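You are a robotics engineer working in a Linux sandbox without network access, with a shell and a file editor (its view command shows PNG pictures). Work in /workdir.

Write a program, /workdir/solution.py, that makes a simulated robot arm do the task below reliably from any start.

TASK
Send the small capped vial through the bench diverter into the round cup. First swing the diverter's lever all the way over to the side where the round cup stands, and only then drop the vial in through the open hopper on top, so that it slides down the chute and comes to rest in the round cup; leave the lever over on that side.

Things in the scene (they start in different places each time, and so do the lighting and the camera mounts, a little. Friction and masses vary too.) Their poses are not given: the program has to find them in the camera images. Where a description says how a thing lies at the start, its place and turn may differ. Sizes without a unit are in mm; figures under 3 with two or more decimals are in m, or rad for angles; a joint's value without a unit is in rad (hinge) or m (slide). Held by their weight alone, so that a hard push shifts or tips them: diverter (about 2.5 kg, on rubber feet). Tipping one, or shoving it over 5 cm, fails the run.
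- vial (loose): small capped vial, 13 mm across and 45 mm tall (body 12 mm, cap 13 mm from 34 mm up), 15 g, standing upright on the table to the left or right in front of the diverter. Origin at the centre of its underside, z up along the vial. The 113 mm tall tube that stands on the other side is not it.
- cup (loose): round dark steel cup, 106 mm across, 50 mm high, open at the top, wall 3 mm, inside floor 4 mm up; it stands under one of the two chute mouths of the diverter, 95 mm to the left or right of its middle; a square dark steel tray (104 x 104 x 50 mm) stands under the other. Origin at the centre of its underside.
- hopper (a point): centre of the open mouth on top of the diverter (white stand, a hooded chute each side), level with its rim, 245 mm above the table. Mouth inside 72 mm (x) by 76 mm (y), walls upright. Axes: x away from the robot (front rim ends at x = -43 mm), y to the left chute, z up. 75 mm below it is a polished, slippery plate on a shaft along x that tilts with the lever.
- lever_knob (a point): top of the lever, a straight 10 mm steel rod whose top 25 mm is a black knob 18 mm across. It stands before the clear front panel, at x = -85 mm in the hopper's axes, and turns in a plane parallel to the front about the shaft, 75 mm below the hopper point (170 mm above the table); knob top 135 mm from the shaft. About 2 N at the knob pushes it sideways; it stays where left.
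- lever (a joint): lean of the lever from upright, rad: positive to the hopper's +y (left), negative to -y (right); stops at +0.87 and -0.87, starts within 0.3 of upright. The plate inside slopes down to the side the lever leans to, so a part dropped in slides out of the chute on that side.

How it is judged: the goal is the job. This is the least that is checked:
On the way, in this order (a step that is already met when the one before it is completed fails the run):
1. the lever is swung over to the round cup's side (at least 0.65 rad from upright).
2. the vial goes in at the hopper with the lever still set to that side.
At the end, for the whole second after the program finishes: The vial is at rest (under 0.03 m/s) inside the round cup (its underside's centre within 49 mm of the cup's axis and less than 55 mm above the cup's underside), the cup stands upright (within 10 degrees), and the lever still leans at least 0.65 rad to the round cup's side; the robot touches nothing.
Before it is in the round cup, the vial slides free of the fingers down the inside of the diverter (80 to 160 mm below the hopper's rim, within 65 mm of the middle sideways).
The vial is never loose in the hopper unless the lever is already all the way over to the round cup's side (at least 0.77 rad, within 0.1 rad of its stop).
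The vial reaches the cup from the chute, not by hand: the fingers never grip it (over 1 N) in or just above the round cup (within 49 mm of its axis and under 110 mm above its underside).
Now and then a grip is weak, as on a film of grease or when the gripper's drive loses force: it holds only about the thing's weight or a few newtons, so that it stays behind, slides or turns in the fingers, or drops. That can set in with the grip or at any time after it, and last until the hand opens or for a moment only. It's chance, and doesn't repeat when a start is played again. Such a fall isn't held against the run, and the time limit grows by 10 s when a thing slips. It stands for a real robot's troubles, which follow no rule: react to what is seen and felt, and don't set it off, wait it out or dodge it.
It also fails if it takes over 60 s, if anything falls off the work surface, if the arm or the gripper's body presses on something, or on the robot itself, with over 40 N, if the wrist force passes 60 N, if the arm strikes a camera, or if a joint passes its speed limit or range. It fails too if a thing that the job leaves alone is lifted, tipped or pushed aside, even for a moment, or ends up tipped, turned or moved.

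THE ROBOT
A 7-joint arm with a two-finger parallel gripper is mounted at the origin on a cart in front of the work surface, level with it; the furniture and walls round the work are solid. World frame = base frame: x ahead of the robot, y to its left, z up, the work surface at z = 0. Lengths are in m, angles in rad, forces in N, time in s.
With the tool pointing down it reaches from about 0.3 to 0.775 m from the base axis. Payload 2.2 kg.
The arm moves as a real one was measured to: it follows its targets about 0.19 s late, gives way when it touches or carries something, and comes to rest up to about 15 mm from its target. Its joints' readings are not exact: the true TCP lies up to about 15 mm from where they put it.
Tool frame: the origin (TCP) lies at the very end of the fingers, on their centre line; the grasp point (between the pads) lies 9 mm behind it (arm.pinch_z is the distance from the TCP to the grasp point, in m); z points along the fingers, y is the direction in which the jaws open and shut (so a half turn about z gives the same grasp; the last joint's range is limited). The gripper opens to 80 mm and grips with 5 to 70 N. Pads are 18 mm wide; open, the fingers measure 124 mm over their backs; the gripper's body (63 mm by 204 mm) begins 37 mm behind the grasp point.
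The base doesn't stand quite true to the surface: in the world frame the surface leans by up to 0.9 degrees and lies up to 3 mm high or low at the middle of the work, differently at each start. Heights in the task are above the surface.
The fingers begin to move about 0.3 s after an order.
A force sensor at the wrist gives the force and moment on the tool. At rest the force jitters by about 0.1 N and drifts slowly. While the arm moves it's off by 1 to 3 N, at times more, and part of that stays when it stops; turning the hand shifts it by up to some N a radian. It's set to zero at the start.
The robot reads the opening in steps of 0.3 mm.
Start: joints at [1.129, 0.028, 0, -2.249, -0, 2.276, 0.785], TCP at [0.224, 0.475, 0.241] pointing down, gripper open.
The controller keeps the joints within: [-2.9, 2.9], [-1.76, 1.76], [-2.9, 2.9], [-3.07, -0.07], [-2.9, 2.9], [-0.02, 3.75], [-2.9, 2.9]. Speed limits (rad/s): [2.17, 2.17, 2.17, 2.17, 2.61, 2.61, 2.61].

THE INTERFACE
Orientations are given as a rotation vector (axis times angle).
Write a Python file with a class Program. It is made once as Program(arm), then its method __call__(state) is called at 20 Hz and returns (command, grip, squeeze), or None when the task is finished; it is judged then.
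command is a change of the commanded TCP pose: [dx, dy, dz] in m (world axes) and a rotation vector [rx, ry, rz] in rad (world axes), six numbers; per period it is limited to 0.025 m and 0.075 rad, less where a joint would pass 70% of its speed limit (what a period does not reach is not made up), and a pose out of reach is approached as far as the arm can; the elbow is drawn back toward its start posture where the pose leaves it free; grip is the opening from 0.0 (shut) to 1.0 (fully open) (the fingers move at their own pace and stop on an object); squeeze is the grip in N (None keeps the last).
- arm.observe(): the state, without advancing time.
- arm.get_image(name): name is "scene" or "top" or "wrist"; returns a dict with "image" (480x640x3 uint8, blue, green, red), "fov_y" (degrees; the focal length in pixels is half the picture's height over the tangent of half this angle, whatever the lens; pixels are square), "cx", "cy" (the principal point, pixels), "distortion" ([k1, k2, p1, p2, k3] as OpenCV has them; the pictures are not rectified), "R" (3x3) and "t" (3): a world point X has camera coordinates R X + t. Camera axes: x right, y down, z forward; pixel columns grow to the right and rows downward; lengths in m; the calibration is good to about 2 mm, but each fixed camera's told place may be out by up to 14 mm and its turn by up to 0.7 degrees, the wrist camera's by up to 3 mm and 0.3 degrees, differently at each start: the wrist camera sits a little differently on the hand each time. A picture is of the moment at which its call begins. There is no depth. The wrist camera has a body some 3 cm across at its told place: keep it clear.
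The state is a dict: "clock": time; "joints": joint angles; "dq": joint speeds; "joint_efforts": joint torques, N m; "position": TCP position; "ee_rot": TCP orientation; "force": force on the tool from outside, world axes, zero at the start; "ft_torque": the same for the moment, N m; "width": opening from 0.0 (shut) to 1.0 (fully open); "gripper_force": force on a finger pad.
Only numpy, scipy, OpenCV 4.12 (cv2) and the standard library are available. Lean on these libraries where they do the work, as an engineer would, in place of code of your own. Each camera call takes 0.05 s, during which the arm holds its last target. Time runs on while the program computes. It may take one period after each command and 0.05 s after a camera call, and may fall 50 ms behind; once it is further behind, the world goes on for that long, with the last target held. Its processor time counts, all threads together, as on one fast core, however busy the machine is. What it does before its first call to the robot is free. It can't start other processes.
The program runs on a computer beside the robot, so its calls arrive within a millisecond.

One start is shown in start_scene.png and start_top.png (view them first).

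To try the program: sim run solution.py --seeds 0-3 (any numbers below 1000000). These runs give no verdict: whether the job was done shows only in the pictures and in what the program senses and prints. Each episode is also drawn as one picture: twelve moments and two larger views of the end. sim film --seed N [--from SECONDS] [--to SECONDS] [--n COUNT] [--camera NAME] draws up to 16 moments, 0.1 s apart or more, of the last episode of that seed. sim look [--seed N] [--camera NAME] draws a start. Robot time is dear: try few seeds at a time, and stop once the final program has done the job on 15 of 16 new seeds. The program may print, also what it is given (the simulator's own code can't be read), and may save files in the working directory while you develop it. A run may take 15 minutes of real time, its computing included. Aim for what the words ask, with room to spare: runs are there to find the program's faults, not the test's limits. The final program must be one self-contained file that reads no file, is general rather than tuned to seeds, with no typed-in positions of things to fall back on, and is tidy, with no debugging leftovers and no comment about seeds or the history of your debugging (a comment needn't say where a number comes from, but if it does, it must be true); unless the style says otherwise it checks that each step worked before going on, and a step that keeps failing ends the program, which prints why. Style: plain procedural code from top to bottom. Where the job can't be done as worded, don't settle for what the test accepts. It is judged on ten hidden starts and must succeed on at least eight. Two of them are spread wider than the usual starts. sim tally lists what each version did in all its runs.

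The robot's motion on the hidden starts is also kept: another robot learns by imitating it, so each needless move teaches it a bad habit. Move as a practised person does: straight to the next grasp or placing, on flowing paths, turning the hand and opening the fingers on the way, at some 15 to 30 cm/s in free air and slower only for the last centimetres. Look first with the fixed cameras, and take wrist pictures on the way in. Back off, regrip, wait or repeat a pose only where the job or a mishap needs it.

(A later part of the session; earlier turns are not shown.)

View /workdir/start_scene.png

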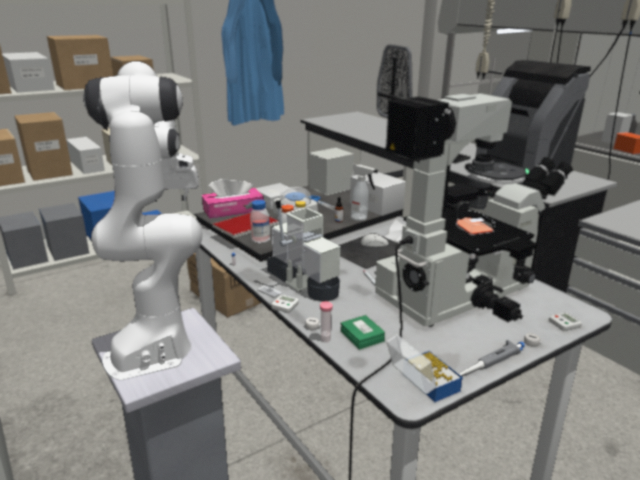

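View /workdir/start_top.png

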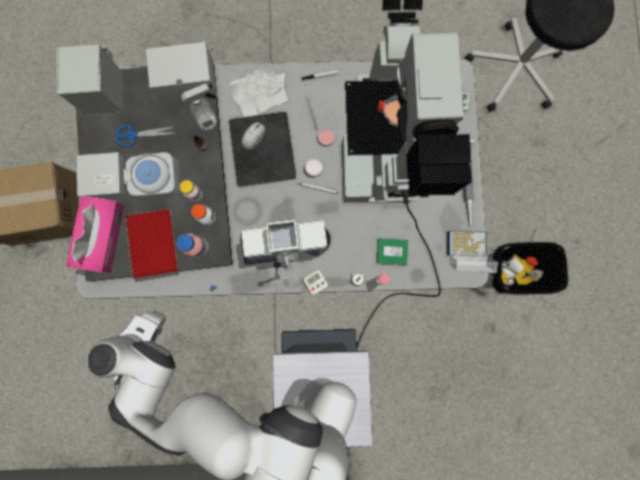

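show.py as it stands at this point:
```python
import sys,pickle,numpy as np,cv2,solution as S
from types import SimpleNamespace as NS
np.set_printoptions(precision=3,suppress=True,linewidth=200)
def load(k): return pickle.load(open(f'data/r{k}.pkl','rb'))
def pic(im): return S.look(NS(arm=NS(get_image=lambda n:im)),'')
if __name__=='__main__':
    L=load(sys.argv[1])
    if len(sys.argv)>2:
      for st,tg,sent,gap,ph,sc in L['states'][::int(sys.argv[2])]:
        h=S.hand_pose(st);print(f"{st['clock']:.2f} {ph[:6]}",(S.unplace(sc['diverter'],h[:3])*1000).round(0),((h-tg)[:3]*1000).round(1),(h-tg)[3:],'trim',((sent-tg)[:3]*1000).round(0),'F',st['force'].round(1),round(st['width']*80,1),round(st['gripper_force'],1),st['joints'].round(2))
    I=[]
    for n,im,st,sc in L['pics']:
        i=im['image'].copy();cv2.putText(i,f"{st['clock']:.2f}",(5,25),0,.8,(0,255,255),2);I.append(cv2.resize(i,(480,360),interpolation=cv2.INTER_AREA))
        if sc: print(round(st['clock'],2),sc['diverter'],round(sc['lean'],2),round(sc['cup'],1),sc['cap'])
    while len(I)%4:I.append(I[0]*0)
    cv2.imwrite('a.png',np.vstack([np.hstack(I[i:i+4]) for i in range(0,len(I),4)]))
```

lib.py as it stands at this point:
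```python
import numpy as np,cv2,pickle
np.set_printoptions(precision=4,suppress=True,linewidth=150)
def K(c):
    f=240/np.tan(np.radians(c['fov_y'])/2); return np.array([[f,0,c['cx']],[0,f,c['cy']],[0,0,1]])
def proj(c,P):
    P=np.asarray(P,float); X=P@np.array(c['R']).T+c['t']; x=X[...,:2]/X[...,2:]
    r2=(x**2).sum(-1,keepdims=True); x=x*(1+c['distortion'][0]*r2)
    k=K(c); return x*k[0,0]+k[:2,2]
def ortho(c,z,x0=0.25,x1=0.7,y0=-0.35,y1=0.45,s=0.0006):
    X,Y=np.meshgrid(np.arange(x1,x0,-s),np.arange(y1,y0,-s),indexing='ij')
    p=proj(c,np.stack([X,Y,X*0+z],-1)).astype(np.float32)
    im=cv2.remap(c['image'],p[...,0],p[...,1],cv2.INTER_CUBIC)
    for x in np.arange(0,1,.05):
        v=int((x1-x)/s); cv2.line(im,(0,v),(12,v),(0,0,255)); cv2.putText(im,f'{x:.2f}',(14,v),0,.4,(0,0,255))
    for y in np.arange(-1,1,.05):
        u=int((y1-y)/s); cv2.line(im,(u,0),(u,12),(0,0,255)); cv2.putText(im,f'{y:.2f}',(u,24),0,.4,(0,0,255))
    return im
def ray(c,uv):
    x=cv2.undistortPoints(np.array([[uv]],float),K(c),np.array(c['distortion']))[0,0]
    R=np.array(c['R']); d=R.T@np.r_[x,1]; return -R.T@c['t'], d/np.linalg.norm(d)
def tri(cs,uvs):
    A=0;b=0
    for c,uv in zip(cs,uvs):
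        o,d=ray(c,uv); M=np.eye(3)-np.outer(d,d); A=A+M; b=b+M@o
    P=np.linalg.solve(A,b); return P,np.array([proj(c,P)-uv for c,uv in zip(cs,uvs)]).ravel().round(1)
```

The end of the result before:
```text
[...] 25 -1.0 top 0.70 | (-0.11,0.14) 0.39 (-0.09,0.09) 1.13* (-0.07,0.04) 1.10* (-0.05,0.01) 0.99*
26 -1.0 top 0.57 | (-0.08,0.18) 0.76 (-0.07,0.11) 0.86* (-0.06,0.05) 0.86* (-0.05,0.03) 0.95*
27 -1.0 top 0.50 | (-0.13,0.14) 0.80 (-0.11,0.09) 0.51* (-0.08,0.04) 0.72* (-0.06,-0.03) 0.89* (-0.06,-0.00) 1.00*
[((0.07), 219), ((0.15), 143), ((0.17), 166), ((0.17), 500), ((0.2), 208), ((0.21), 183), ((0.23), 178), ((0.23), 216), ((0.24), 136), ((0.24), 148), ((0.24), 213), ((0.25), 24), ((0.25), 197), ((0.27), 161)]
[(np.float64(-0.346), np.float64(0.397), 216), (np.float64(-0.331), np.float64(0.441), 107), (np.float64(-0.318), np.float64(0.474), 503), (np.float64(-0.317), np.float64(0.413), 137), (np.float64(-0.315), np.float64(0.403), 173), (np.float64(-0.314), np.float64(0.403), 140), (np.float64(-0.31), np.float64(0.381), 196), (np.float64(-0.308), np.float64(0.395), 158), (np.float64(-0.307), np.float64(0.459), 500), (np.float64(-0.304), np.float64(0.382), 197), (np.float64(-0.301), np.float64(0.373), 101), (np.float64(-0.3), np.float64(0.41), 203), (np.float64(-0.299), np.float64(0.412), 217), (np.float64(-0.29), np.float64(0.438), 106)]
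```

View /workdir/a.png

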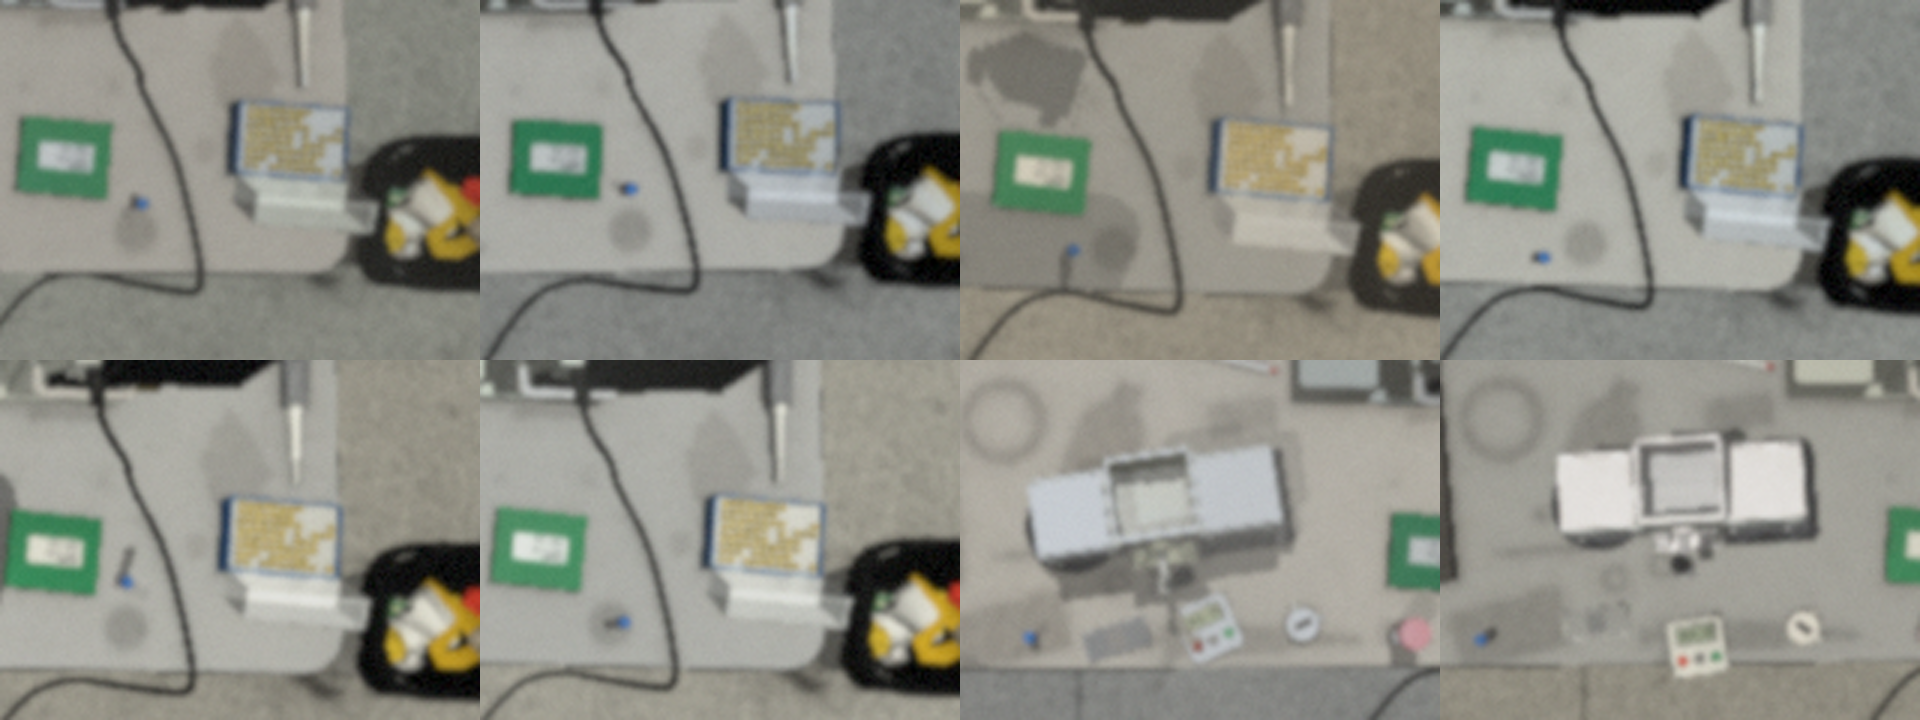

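```bash
cd /workdir && python3 - <<'E'
from show import *
L=load(17);P=[x for x in L['pics'] if x[0]=='wrist' and 6<x[2]['clock']<7.5];print([(round(x[2]['clock'],2),x[2]['position']) for x in P])
L2=load(12);Q=[x for x in L2['pics'] if x[0]=='wrist'][-1]
ims=[P[0][1],P[1][1],P[2][1],Q[1]];pickle.dump((ims,L['pics'][0][1]),open('data/tip.pkl','wb'))
o=[cv2.resize(np.clip(i['image'][:,280:]*1.,0,255).astype('uint8'),None,fx=1.4,fy=1.4) for i in ims];cv2.imwrite('a.png',np.hstack(o))
E
```

View /workdir/a.png

```text
[(6.86, array([ 0.391, -0.239,  0.181])), (7.11, array([ 0.392, -0.297,  0.155])), (7.36, array([ 0.393, -0.319,  0.13 ]))]
```

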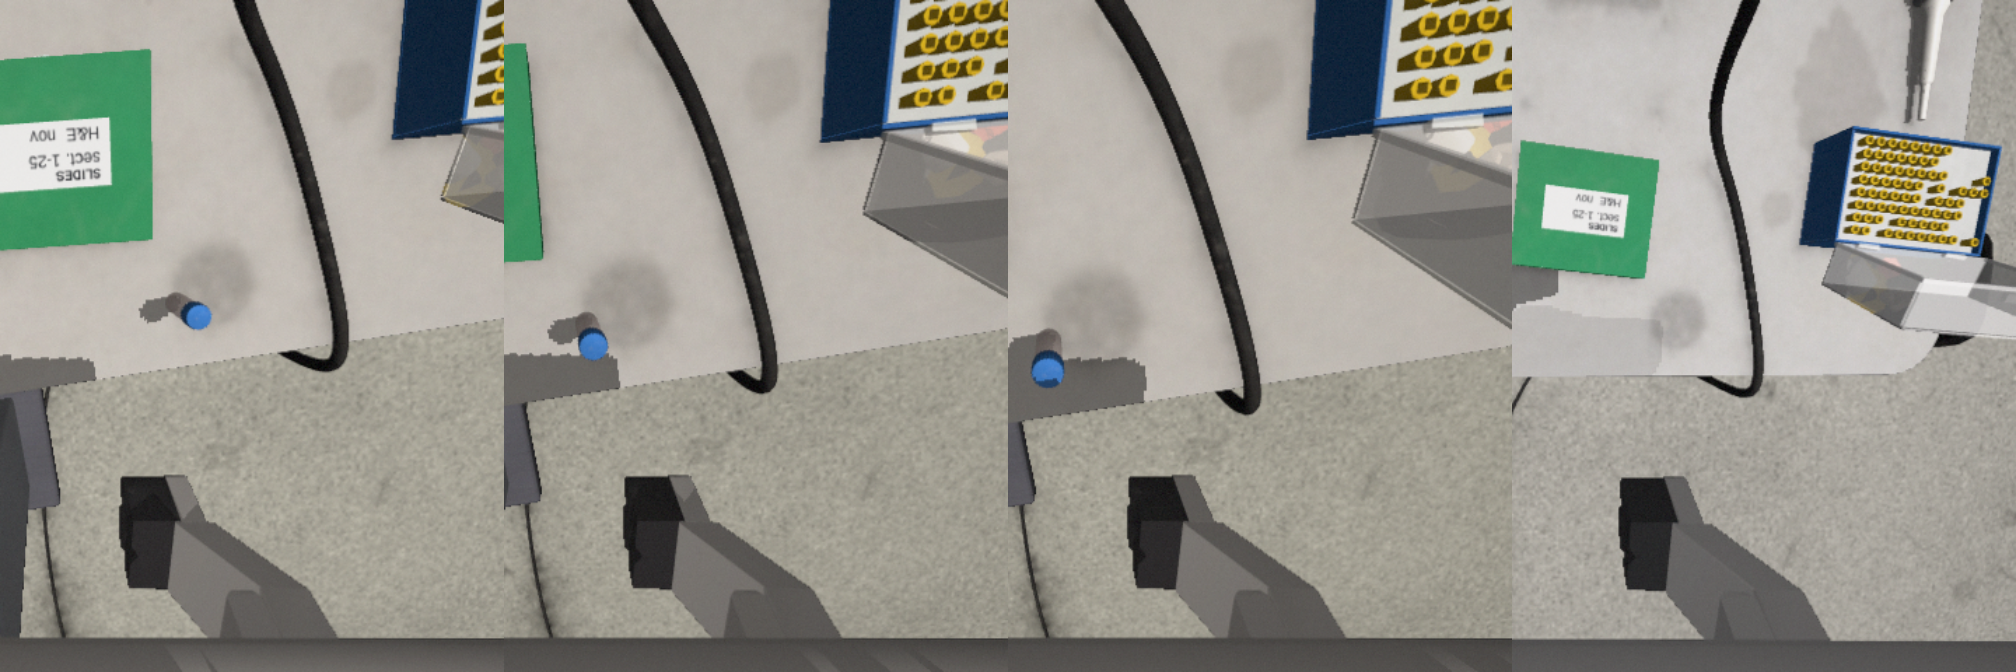

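```bash
cd /workdir && python3 - <<'E'
from show import *
from lib import tri,ray
ims,top=pickle.load(open('data/tip.pkl','rb'))
def uv(X,Y): k=int(X//504);return (280+(X-504*k)/1.4,Y/1.4)
for n,P in dict(bot=[(392,138),(821,142),(1308,139),(1800,244)],top=[(462,124),(882,128),(1375,124),(1836,241)],lid=[(442,198),(864,212),(1353,220),(1822,284)]).items():
    U=np.array([uv(*p) for p in P]);print(n,tri(ims[:3],U[:3])[0],tri(ims,U)[0])
y0=tri(ims,np.array([uv(*p) for p in [(462,124),(882,128),(1375,124),(1836,241)]]))[0][1]
for n,p in dict(lt1=(1901,328),lt2=(1917,285),far=(1854,128),farb=(1815,143),lid=(1822,284),top=(1836,241)).items():
    o,d=ray(ims[3],np.array(uv(*p)));print(n,o+d*(y0-o[1])/d[1])
Sc=pickle.load(open('data/scenes.pkl','rb'));d=pickle.load(open('data/start0.pkl','rb'));R=[];G=[]
for k,sc in Sc.items():
    c=dict(d['top']);c['image']=cv2.imread(f'tops/{k}.png');p=pic(c);b,g,r=cv2.split(p.colour)
    yel=cv2.blur((np.minimum(g,r)-b)/(g+b+20),(7,7));yel-=np.median(yel[::4,::4]*0+cv2.blur((np.minimum(g,r)-b)/(g+b+20),(7,7))[::4,::4])
    n,lab,st,ce=cv2.connectedComponentsWithStats((yel>.06).astype('uint8'))
    o=[(S.unproject(p,ce[i],.06)[:2],st[i,4]) for i in range(1,n) if st[i,4]>200];o=[x for x in o if .3<x[0][0]<.7 and abs(x[0][1])<.7]
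    if k<106 or len([x for x in o if x[0][1]>-.58])!=1:print(k,o)
    gr=(g-np.maximum(r,b))/(g+r+20);n,lab,st,ce=cv2.connectedComponentsWithStats((gr>.1).astype('uint8'));G.append([(S.unproject(p,ce[i],.04)[:2],st[i,4]) for i in range(1,n) if st[i,4]>200])
    R+=[(*x[0],x[1]) for x in o if -.58<x[0][1]<0]
print(np.percentile(R,[0,5,50,95,100],axis=0),[len(g) for g in G].count(1),len(G),np.percentile([(*g[0][0],g[0][1]) for g in G if len(g)==1],[0,50,100],axis=0))
p=pic(top);b,g,r=cv2.split(p.colour);yel=cv2.blur((np.minimum(g,r)-b)/(g+b+20),(7,7));n,lab,st,ce=cv2.connectedComponentsWithStats((yel-np.median(yel)>.06).astype('uint8'));L=load(17);s0=L['pics'][1][3];s1=[s[5] for s in L['states'] if s[4]=='grip_vial'][0]
print([(S.unproject(p,ce[i],.06),st[i,4]) for i in range(1,n) if st[i,4]>200],s0['cap'],s1['cap'])
E
```

```text
bot [ 0.4666 -0.4396  0.0231] [ 0.4661 -0.4416  0.0204]
top [ 0.4667 -0.4361  0.0676] [ 0.4663 -0.4412  0.0616]
lid [ 0.4368 -0.434   0.0626] [ 0.4351 -0.4407  0.0536]
lt1 [ 0.4096 -0.4412  0.1273]
lt2 [ 0.4353 -0.4412  0.1343]
far [ 0.5391 -0.4412  0.0693]
farb [ 0.5397 -0.4412  0.029 ]
lid [ 0.4335 -0.4412  0.0535]
top [ 0.4643 -0.4412  0.0636]
100 [(array([ 0.5054, -0.4365]), np.int32(276)), (array([ 0.4061, -0.6231]), np.int32(598))]
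101 [(array([0.6388, 0.4104]), np.int32(207)), (array([ 0.4943, -0.4414]), np.int32(226)), (array([ 0.398 , -0.6304]), np.int32(655))]
102 [(array([ 0.5379, -0.4853]), np.int32(331)), (array([ 0.456 , -0.6824]), np.int32(599))]
103 [(array([0.6262, 0.4177]), np.int32(232)), (array([ 0.4963, -0.4486]), np.int32(343)), (array([ 0.4072, -0.647 ]), np.int32(700))]
104 [(array([0.6499, 0.3983]), np.int32(213)), (array([ 0.5262, -0.4883]), np.int32(351)), (array([ 0.4327, -0.6921]), np.int32(677))]
105 [(array([0.6421, 0.3949]), np.int32(236)), (array([ 0.5373, -0.4765]), np.int32(354)), (array([ 0.4518, -0.6685]), np.int32(758))]
106 [(array([0.6369, 0.4312]), np.int32(212)), (array([ 0.4873, -0.4455]), np.int32(364)), (array([ 0.3868, -0.6405]), np.int32(653))]
107 [(array([0.6265, 0.3972]), np.int32(247)), (array([ 0.5143, -0.4758]), np.int32(375)), (array([ 0.4255, -0.6826]), np.int32(808))]
108 [(array([0.658 , 0.3909]), np.int32(209)), (array([ 0.5061, -0.4848]), np.int32(348)), (array([ 0.4057, -0.6797]), np.int32(670))]
109 [(array([0.6304, 0.4066]), np.int32(214)), (array([ 0.4834, -0.4712]), np.int32(333)), (array([ 0.3873, -0.6603]), np.int32(684))]
110 [(array([0.6368, 0.4089]), np.int32(210)), (array([ 0.4839, -0.4609]), np.int32(405)), (array([ 0.3867, -0.6513]), np.int32(634))]
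112 [(array([0.6196, 0.3871]), np.int32(204)), (array([ 0.503 , -0.4856]), np.int32(359)), (array([ 0.4144, -0.6821]), np.int32(672))]
113 [(array([0.6658, 0.4048]), np.int32(211)), (array([ 0.5138, -0.4509]), np.int32(304)), (array([ 0.4255, -0.6362]), np.int32(632))]
114 [(array([0.65  , 0.4019]), np.int32(252)), (array([ 0.5116, -0.4695]), np.int32(377)), (array([ 0.4206, -0.6676]), np.int32(824))]
115 [(array([0.6338, 0.3988]), np.int32(247)), (array([ 0.5046, -0.4761]), np.int32(401)), (array([ 0.4134, -0.6759]), np.int32(809))]
116 [(array([0.6425, 0.4326]), np.int32(256)), (array([ 0.4888, -0.4439]), np.int32(325)), (array([ 0.3963, -0.64  ]), np.int32(689))]
117 [(array([0.6549, 0.3849]), np.int32(207)), (array([ 0.5077, -0.4777]), np.int32(315)), (array([ 0.4182, -0.6772]), np.int32(661))]
118 [(array([0.6379, 0.4116]), np.int32(228)), (array([ 0.496 , -0.4497]), np.int32(343)), (array([ 0.4068, -0.643 ]), np.int32(744))]
120 [(array([0.6498, 0.4315]), np.int32(247)), (array([ 0.5268, -0.439 ]), np.int32(347)), (array([ 0.4422, -0.6308]), np.int32(724))]
123 [(array([0.6646, 0.4118]), np.int32(215)), (array([ 0.5173, -0.4592]), np.int32(393)), (array([ 0.4234, -0.6453]), np.int32(628))]
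124 [(array([0.6954, 0.4259]), np.int32(243)), (array([ 0.4962, -0.4851]), np.int32(322)), (array([ 0.4074, -0.6892]), np.int32(677))]
125 [(array([0.6635, 0.3865]), np.int32(214)), (array([ 0.5218, -0.4849]), np.int32(320)), (array([ 0.43  , -0.6864]), np.int32(738))]
126 [(array([0.6492, 0.4346]), np.int32(221)), (array([ 0.5318, -0.4462]), np.int32(335)), (array([ 0.4489, -0.637 ]), np.int32(688))]
127 [(array([0.6529, 0.3996]), np.int32(203)), (array([ 0.5249, -0.4794]), np.int32(325)), (array([ 0.438 , -0.6761]), np.int32(629))]
128 [(array([0.651 , 0.4229]), np.int32(215)), (array([ 0.5396, -0.4572]), np.int32(335)), (array([ 0.4543, -0.6503]), np.int32(659))]
129 [(array([0.6419, 0.4157]), np.int32(222)), (array([ 0.4869, -0.458 ]), np.int32(316)), (array([ 0.3931, -0.6424]), np.int32(661))]
130 [(array([0.6526, 0.4332]), np.int32(234)), (array([ 0.5408, -0.4379]), np.int32(309)), (array([ 0.4572, -0.6276]), np.int32(674))]
131 [(array([0.6635, 0.3905]), np.int32(212)), (array([ 0.5163, -0.4683]), np.int32(316)), (array([ 0.4175, -0.6592]), np.int32(711))]
132 [(array([0.6658, 0.4224]), np.int32(221)), (array([ 0.5093, -0.4398]), np.int32(319)), (array([ 0.4177, -0.6246]), np.int32(645))]
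133 [(array([0.6245, 0.4064]), np.int32(217)), (array([ 0.5127, -0.4604]), np.int32(337)), (array([ 0.4269, -0.6547]), np.int32(789))]
134 [(array([0.6232, 0.3936]), np.int32(218)), (array([ 0.4995, -0.4887]), np.int32(332)), (array([ 0.4144, -0.6911]), np.int32(729))]
136 [(array([0.6568, 0.408 ]), np.int32(231)), (array([ 0.5041, -0.4514]), np.int32(331)), (array([ 0.4131, -0.6482]), np.int32(717))]
137 [(array([0.6477, 0.4085]), np.int32(271)), (array([ 0.5329, -0.4718]), np.int32(429)), (array([ 0.4428, -0.6685]), np.int32(865))]
140 [(array([0.6509, 0.4334]), np.int32(210)), (array([ 0.5104, -0.4478]), np.int32(356)), (array([ 0.4218, -0.6432]), np.int32(652))]
141 [(array([0.6258, 0.4316]), np.int32(215)), (array([ 0.4888, -0.442 ]), np.int32(368)), (array([ 0.3949, -0.6318]), np.int32(620))]
142 [(array([0.6353, 0.4318]), np.int32(217)), (array([ 0.4945, -0.4414]), np.int32(248)), (array([ 0.3983, -0.6383]), np.int32(687))]
144 [(array([0.6349, 0.4226]), np.int32(240)), (array([ 0.5198, -0.4483]), np.int32(371)), (array([ 0.4355, -0.6413]), np.int32(739))]
145 [(array([0.6726, 0.4183]), np.int32(235)), (array([ 0.5177, -0.443 ]), np.int32(332)), (array([ 0.4204, -0.6327]), np.int32(779))]
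147 [(array([0.6207, 0.4331]), np.int32(212)), (array([ 0.5079, -0.4401]), np.int32(277)), (array([ 0.4243, -0.6303]), np.int32(649))]
148 [(array([0.6539, 0.3866]), np.int32(204)), (array([ 0.5206, -0.482 ]), np.int32(323)), (array([ 0.4242, -0.6841]), np.int32(648))]
149 [(array([0.644 , 0.4073]), np.int32(212)), (array([ 0.492 , -0.4593]), np.int32(313)), (array([ 0.401 , -0.6559]), np.int32(692))]
150 [(array([0.6358, 0.3968]), np.int32(236)), (array([ 0.509 , -0.4755]), np.int32(374)), (array([ 0.4208, -0.6751]), np.int32(721))]
152 [(array([0.6533, 0.4091]), np.int32(252)), (array([ 0.5036, -0.4648]), np.int32(378)), (array([ 0.4133, -0.6551]), np.int32(841))]
155 [(array([0.6594, 0.4214]), np.int32(259)), (array([ 0.503 , -0.4559]), np.int32(371)), (array([ 0.4119, -0.6535]), np.int32(806))]
156 [(array([0.6277, 0.3984]), np.int32(203)), (array([ 0.4967, -0.4668]), np.int32(408)), (array([ 0.4055, -0.6565]), np.int32(603))]
157 [(array([0.6413, 0.4231]), np.int32(239)), (array([ 0.5057, -0.4461]), np.int32(379)), (array([ 0.4147, -0.6311]), np.int32(673))]
159 [(array([0.6991, 0.4307]), np.int32(255)), (array([0.6184, 0.3907]), np.int32(210)), (array([ 0.5107, -0.4767]), np.int32(288)), (array([ 0.4229, -0.6819]), np.int32(711))]
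160 [(array([0.6974, 0.4414]), np.int32(261)), (array([0.6144, 0.4028]), np.int32(214)), (array([ 0.4937, -0.465 ]), np.int32(321)), (array([ 0.4061, -0.6624]), np.int32(663))]
161 [(array([0.6205, 0.4351]), np.int32(211)), (array([ 0.5144, -0.4413]), np.int32(257)), (array([ 0.4352, -0.6384]), np.int32(657))]
163 [(array([0.695 , 0.4434]), np.int32(255)), (array([0.6133, 0.4037]), np.int32(209)), (array([ 0.5067, -0.4764]), np.int32(346)), (array([ 0.4175, -0.6782]), np.int32(681))]
164 [(array([0.6293, 0.414 ]), np.int32(211)), (array([ 0.4838, -0.4611]), np.int32(368)), (array([ 0.3923, -0.6549]), np.int32(648))]
166 [(array([0.6587, 0.4218]), np.int32(214)), (array([ 0.517 , -0.4476]), np.int32(305)), (array([ 0.4283, -0.634 ]), np.int32(635))]
167 [(array([0.6333, 0.4005]), np.int32(217)), (array([ 0.4837, -0.4591]), np.int32(315)), (array([ 0.391, -0.653]), np.int32(712))]
168 [(array([0.662 , 0.4176]), np.int32(228)), (array([ 0.5037, -0.459 ]), np.int32(306)), (array([ 0.4033, -0.6515]), np.int32(703))]
169 [(array([0.6951, 0.2283]), np.int32(1944)), (array([ 0.6701, -0.5323]), np.int32(290)), (array([0.6565, 0.4069]), np.int32(281)), (array([ 0.6523, -0.0356]), np.int32(232)), (array([ 0.5386, -0.2864]), np.int32(6180)), (array([ 0.5176, -0.4773]), np.int32(447)), (array([ 0.4194, -0.6688]), np.int32(1123)), (array([0.4419, 0.2051]), np.int32(716)), (array([0.4165, 0.5791]), np.int32(482))]
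170 [(array([0.6632, 0.4182]), np.int32(222)), (array([ 0.5213, -0.4606]), np.int32(345)), (array([ 0.4251, -0.652 ]), np.int32(650))]
171 [(array([0.645 , 0.4101]), np.int32(221)), (array([ 0.5364, -0.4723]), np.int32(326)), (array([ 0.4408, -0.6759]), np.int32(609))]
174 [(array([0.6962, 0.4486]), np.int32(247)), (array([ 0.4953, -0.4621]), np.int32(322)), (array([ 0.4023, -0.6513]), np.int32(575))]
175 [(array([0.691 , 0.4392]), np.int32(270)), (array([0.6085, 0.3979]), np.int32(231)), (array([ 0.5064, -0.4817]), np.int32(348)), (array([ 0.4277, -0.6841]), np.int32(727))]
176 [(array([0.6417, 0.3885]), np.int32(213)), (array([ 0.5286, -0.4732]), np.int32(244)), (array([ 0.4446, -0.6723]), np.int32(700))]
178 [(array([0.6452, 0.4301]), np.int32(213)), (array([ 0.5266, -0.4481]), np.int32(321)), (array([ 0.4342, -0.6503]), np.int32(681))]
179 [(array([0.6482, 0.4169]), np.int32(207)), (array([ 0.536 , -0.4474]), np.int32(313)), (array([ 0.4448, -0.6473]), np.int32(623))]
180 [(array([0.6638, 0.3981]), np.int32(245)), (array([ 0.5109, -0.4685]), np.int32(377)), (array([ 0.4162, -0.6695]), np.int32(802))]
181 [(array([0.6459, 0.4091]), np.int32(231)), (array([ 0.4967, -0.4667]), np.int32(382)), (array([ 0.4044, -0.6549]), np.int32(747))]
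182 [(array([0.6267, 0.419 ]), np.int32(209)), (array([ 0.5108, -0.4442]), np.int32(342)), (array([ 0.4244, -0.6465]), np.int32(699))]
183 [(array([0.6576, 0.397 ]), np.int32(202)), (array([ 0.5071, -0.4788]), np.int32(325)), (array([ 0.4102, -0.6761]), np.int32(552))]
184 [(array([0.6176, 0.4225]), np.int32(202)), (array([ 0.4878, -0.459 ]), np.int32(356)), (array([ 0.3984, -0.6569]), np.int32(651))]
185 [(array([0.6357, 0.3985]), np.int32(253)), (array([ 0.5162, -0.4717]), np.int32(381)), (array([ 0.4277, -0.6771]), np.int32(804))]
187 [(array([0.6659, 0.4077]), np.int32(218)), (array([ 0.5096, -0.4668]), np.int32(333)), (array([ 0.4169, -0.6574]), np.int32(654))]
188 [(array([0.6544, 0.411 ]), np.int32(223)), (array([ 0.5321, -0.4643]), np.int32(306)), (array([ 0.4409, -0.6611]), np.int32(717))]
189 [(array([0.6504, 0.3873]), np.int32(208)), (array([ 0.527 , -0.4809]), np.int32(313)), (array([ 0.4367, -0.675 ]), np.int32(682))]
190 [(array([0.6454, 0.4256]), np.int32(201)), (array([ 0.4948, -0.4339]), np.int32(292)), (array([ 0.4006, -0.6199]), np.int32(712))]
192 [(array([0.696, 0.435]), np.int32(245)), (array([0.6138, 0.3951]), np.int32(208)), (array([ 0.5033, -0.4843]), np.int32(367)), (array([ 0.4137, -0.6851]), np.int32(643))]
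193 [(array([0.6623, 0.4234]), np.int32(270)), (array([ 0.5103, -0.4527]), np.int32(392)), (array([ 0.4165, -0.6482]), np.int32(792))]
194 [(array([0.6929, 0.4274]), np.int32(259)), (array([0.6117, 0.3874]), np.int32(223)), (array([ 0.5072, -0.4867]), np.int32(356)), (array([ 0.4222, -0.689 ]), np.int32(719))]
195 [(array([0.6507, 0.4275]), np.int32(236)), (array([ 0.527 , -0.4513]), np.int32(352)), (array([ 0.4407, -0.6377]), np.int32(707))]
196 [(array([0.6265, 0.3876]), np.int32(221)), (array([ 0.504 , -0.4853]), np.int32(330)), (array([ 0.4165, -0.6828]), np.int32(641))]
198 [(array([0.6579, 0.4071]), np.int32(207)), (array([ 0.5261, -0.4544]), np.int32(324)), (array([ 0.4356, -0.6494]), np.int32(638))]
200 [(array([0.6315, 0.4159]), np.int32(254)), (array([ 0.4808, -0.4555]), np.int32(361)), (array([ 0.3891, -0.6515]), np.int32(793))]
201 [(array([0.6294, 0.4116]), np.int32(232)), (array([ 0.4742, -0.4384]), np.int32(326)), (array([ 0.375 , -0.6223]), np.int32(666))]
202 [(array([0.6411, 0.4302]), np.int32(211)), (array([ 0.5094, -0.442 ]), np.int32(307)), (array([ 0.4235, -0.6302]), np.int32(645))]
203 [(array([0.6482, 0.4175]), np.int32(213)), (array([ 0.5122, -0.4525]), np.int32(351)), (array([ 0.4164, -0.6412]), np.int32(607))]
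204 [(array([0.6419, 0.4129]), np.int32(214)), (array([ 0.512 , -0.4619]), np.int32(329)), (array([ 0.4181, -0.659 ]), np.int32(678))]
207 [(array([0.6218, 0.394 ]), np.int32(208)), (array([ 0.5056, -0.4753]), np.int32(268)), (array([ 0.4128, -0.6785]), np.int32(679))]
208 [(array([0.6645, 0.4009]), np.int32(205)), (array([ 0.5264, -0.4612]), np.int32(332)), (array([ 0.4409, -0.652 ]), np.int32(656))]
209 [(array([0.6969, 0.4345]), np.int32(247)), (array([0.6137, 0.3962]), np.int32(202)), (array([ 0.491 , -0.4843]), np.int32(321)), (array([ 0.3967, -0.6831]), np.int32(651))]
210 [(array([0.6472, 0.4292]), np.int32(222)), (array([ 0.5297, -0.4401]), np.int32(317)), (array([ 0.4387, -0.634 ]), np.int32(719))]
211 [(array([0.6335, 0.4109]), np.int32(208)), (array([ 0.5032, -0.4501]), np.int32(352)), (array([ 0.4144, -0.6384]), np.int32(635))]
213 [(array([0.6511, 0.3892]), np.int32(230)), (array([ 0.5199, -0.4848]), np.int32(343)), (array([ 0.4277, -0.6797]), np.int32(749))]
214 [(array([0.6997, 0.4369]), np.int32(251)), (array([0.6171, 0.3961]), np.int32(202)), (array([ 0.5104, -0.4782]), np.int32(201)), (array([ 0.4178, -0.6729]), np.int32(634))]
215 [(array([0.6717, 0.4276]), np.int32(212)), (array([ 0.5262, -0.45  ]), np.int32(329)), (array([ 0.4333, -0.6424]), np.int32(628))]
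216 [(array([0.6649, 0.3803]), np.int32(201)), (array([ 0.5185, -0.4816]), np.int32(258)), (array([ 0.4247, -0.6819]), np.int32(673))]
217 [(array([0.6564, 0.4241]), np.int32(203)), (array([ 0.5333, -0.4369]), np.int32(251)), (array([ 0.4488, -0.6336]), np.int32(607))]
218 [(array([0.6432, 0.4057]), np.int32(234)), (array([ 0.5254, -0.4633]), np.int32(398)), (array([ 0.4335, -0.6649]), np.int32(777))]
219 [(array([0.649 , 0.4215]), np.int32(237)), (array([ 0.5237, -0.441 ]), np.int32(327)), (array([ 0.439 , -0.6281]), np.int32(651))]
303 [(array([0.64  , 0.4054]), np.int32(245)), (array([ 0.5014, -0.4721]), np.int32(381)), (array([ 0.4084, -0.6595]), np.int32(748))]
24 [(array([0.6581, 0.3967]), np.int32(244)), (array([ 0.5273, -0.4817]), np.int32(354)), (array([ 0.4403, -0.6774]), np.int32(735))]
500 [(array([0.6642, 0.4165]), np.int32(201)), (array([ 0.5283, -0.4526]), np.int32(254)), (array([ 0.4404, -0.6398]), np.int32(639))]
501 [(array([0.6437, 0.393 ]), np.int32(205)), (array([ 0.5261, -0.4763]), np.int32(347)), (array([ 0.4441, -0.6692]), np.int32(652))]
502 [(array([0.6398, 0.4056]), np.int32(214)), (array([ 0.519 , -0.4643]), np.int32(361)), (array([ 0.4335, -0.6604]), np.int32(704))]
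503 [(array([0.644 , 0.3957]), np.int32(239)), (array([ 0.5322, -0.4679]), np.int32(359)), (array([ 0.4441, -0.6666]), np.int32(779))]
[[   0.4742   -0.5323  201.    ]
 [   0.4838   -0.4853  255.35  ]
 [   0.5112   -0.4597  330.5   ]
 [   0.5369   -0.4367  395.75  ]
 [   0.6701   -0.0356 6180.    ]] 127 127 [[  0.4598  -0.2537 439.    ]
 [  0.4919  -0.2265 546.    ]
 [  0.5165  -0.2022 627.    ]]
[(array([0.7767, 0.969 , 0.06  ]), np.int32(1865)), (array([0.7269, 0.449 , 0.06  ]), np.int32(243)), (array([0.6446, 0.9672, 0.06  ]), np.int32(2170)), (array([ 0.5129, -0.4723,  0.06  ]), np.int32(252)), (array([ 0.4248, -0.674 ,  0.06  ]), np.int32(692))] [ 0.4062 -0.3014  0.0394] [ 0.3935 -0.3191  0.0438]
```

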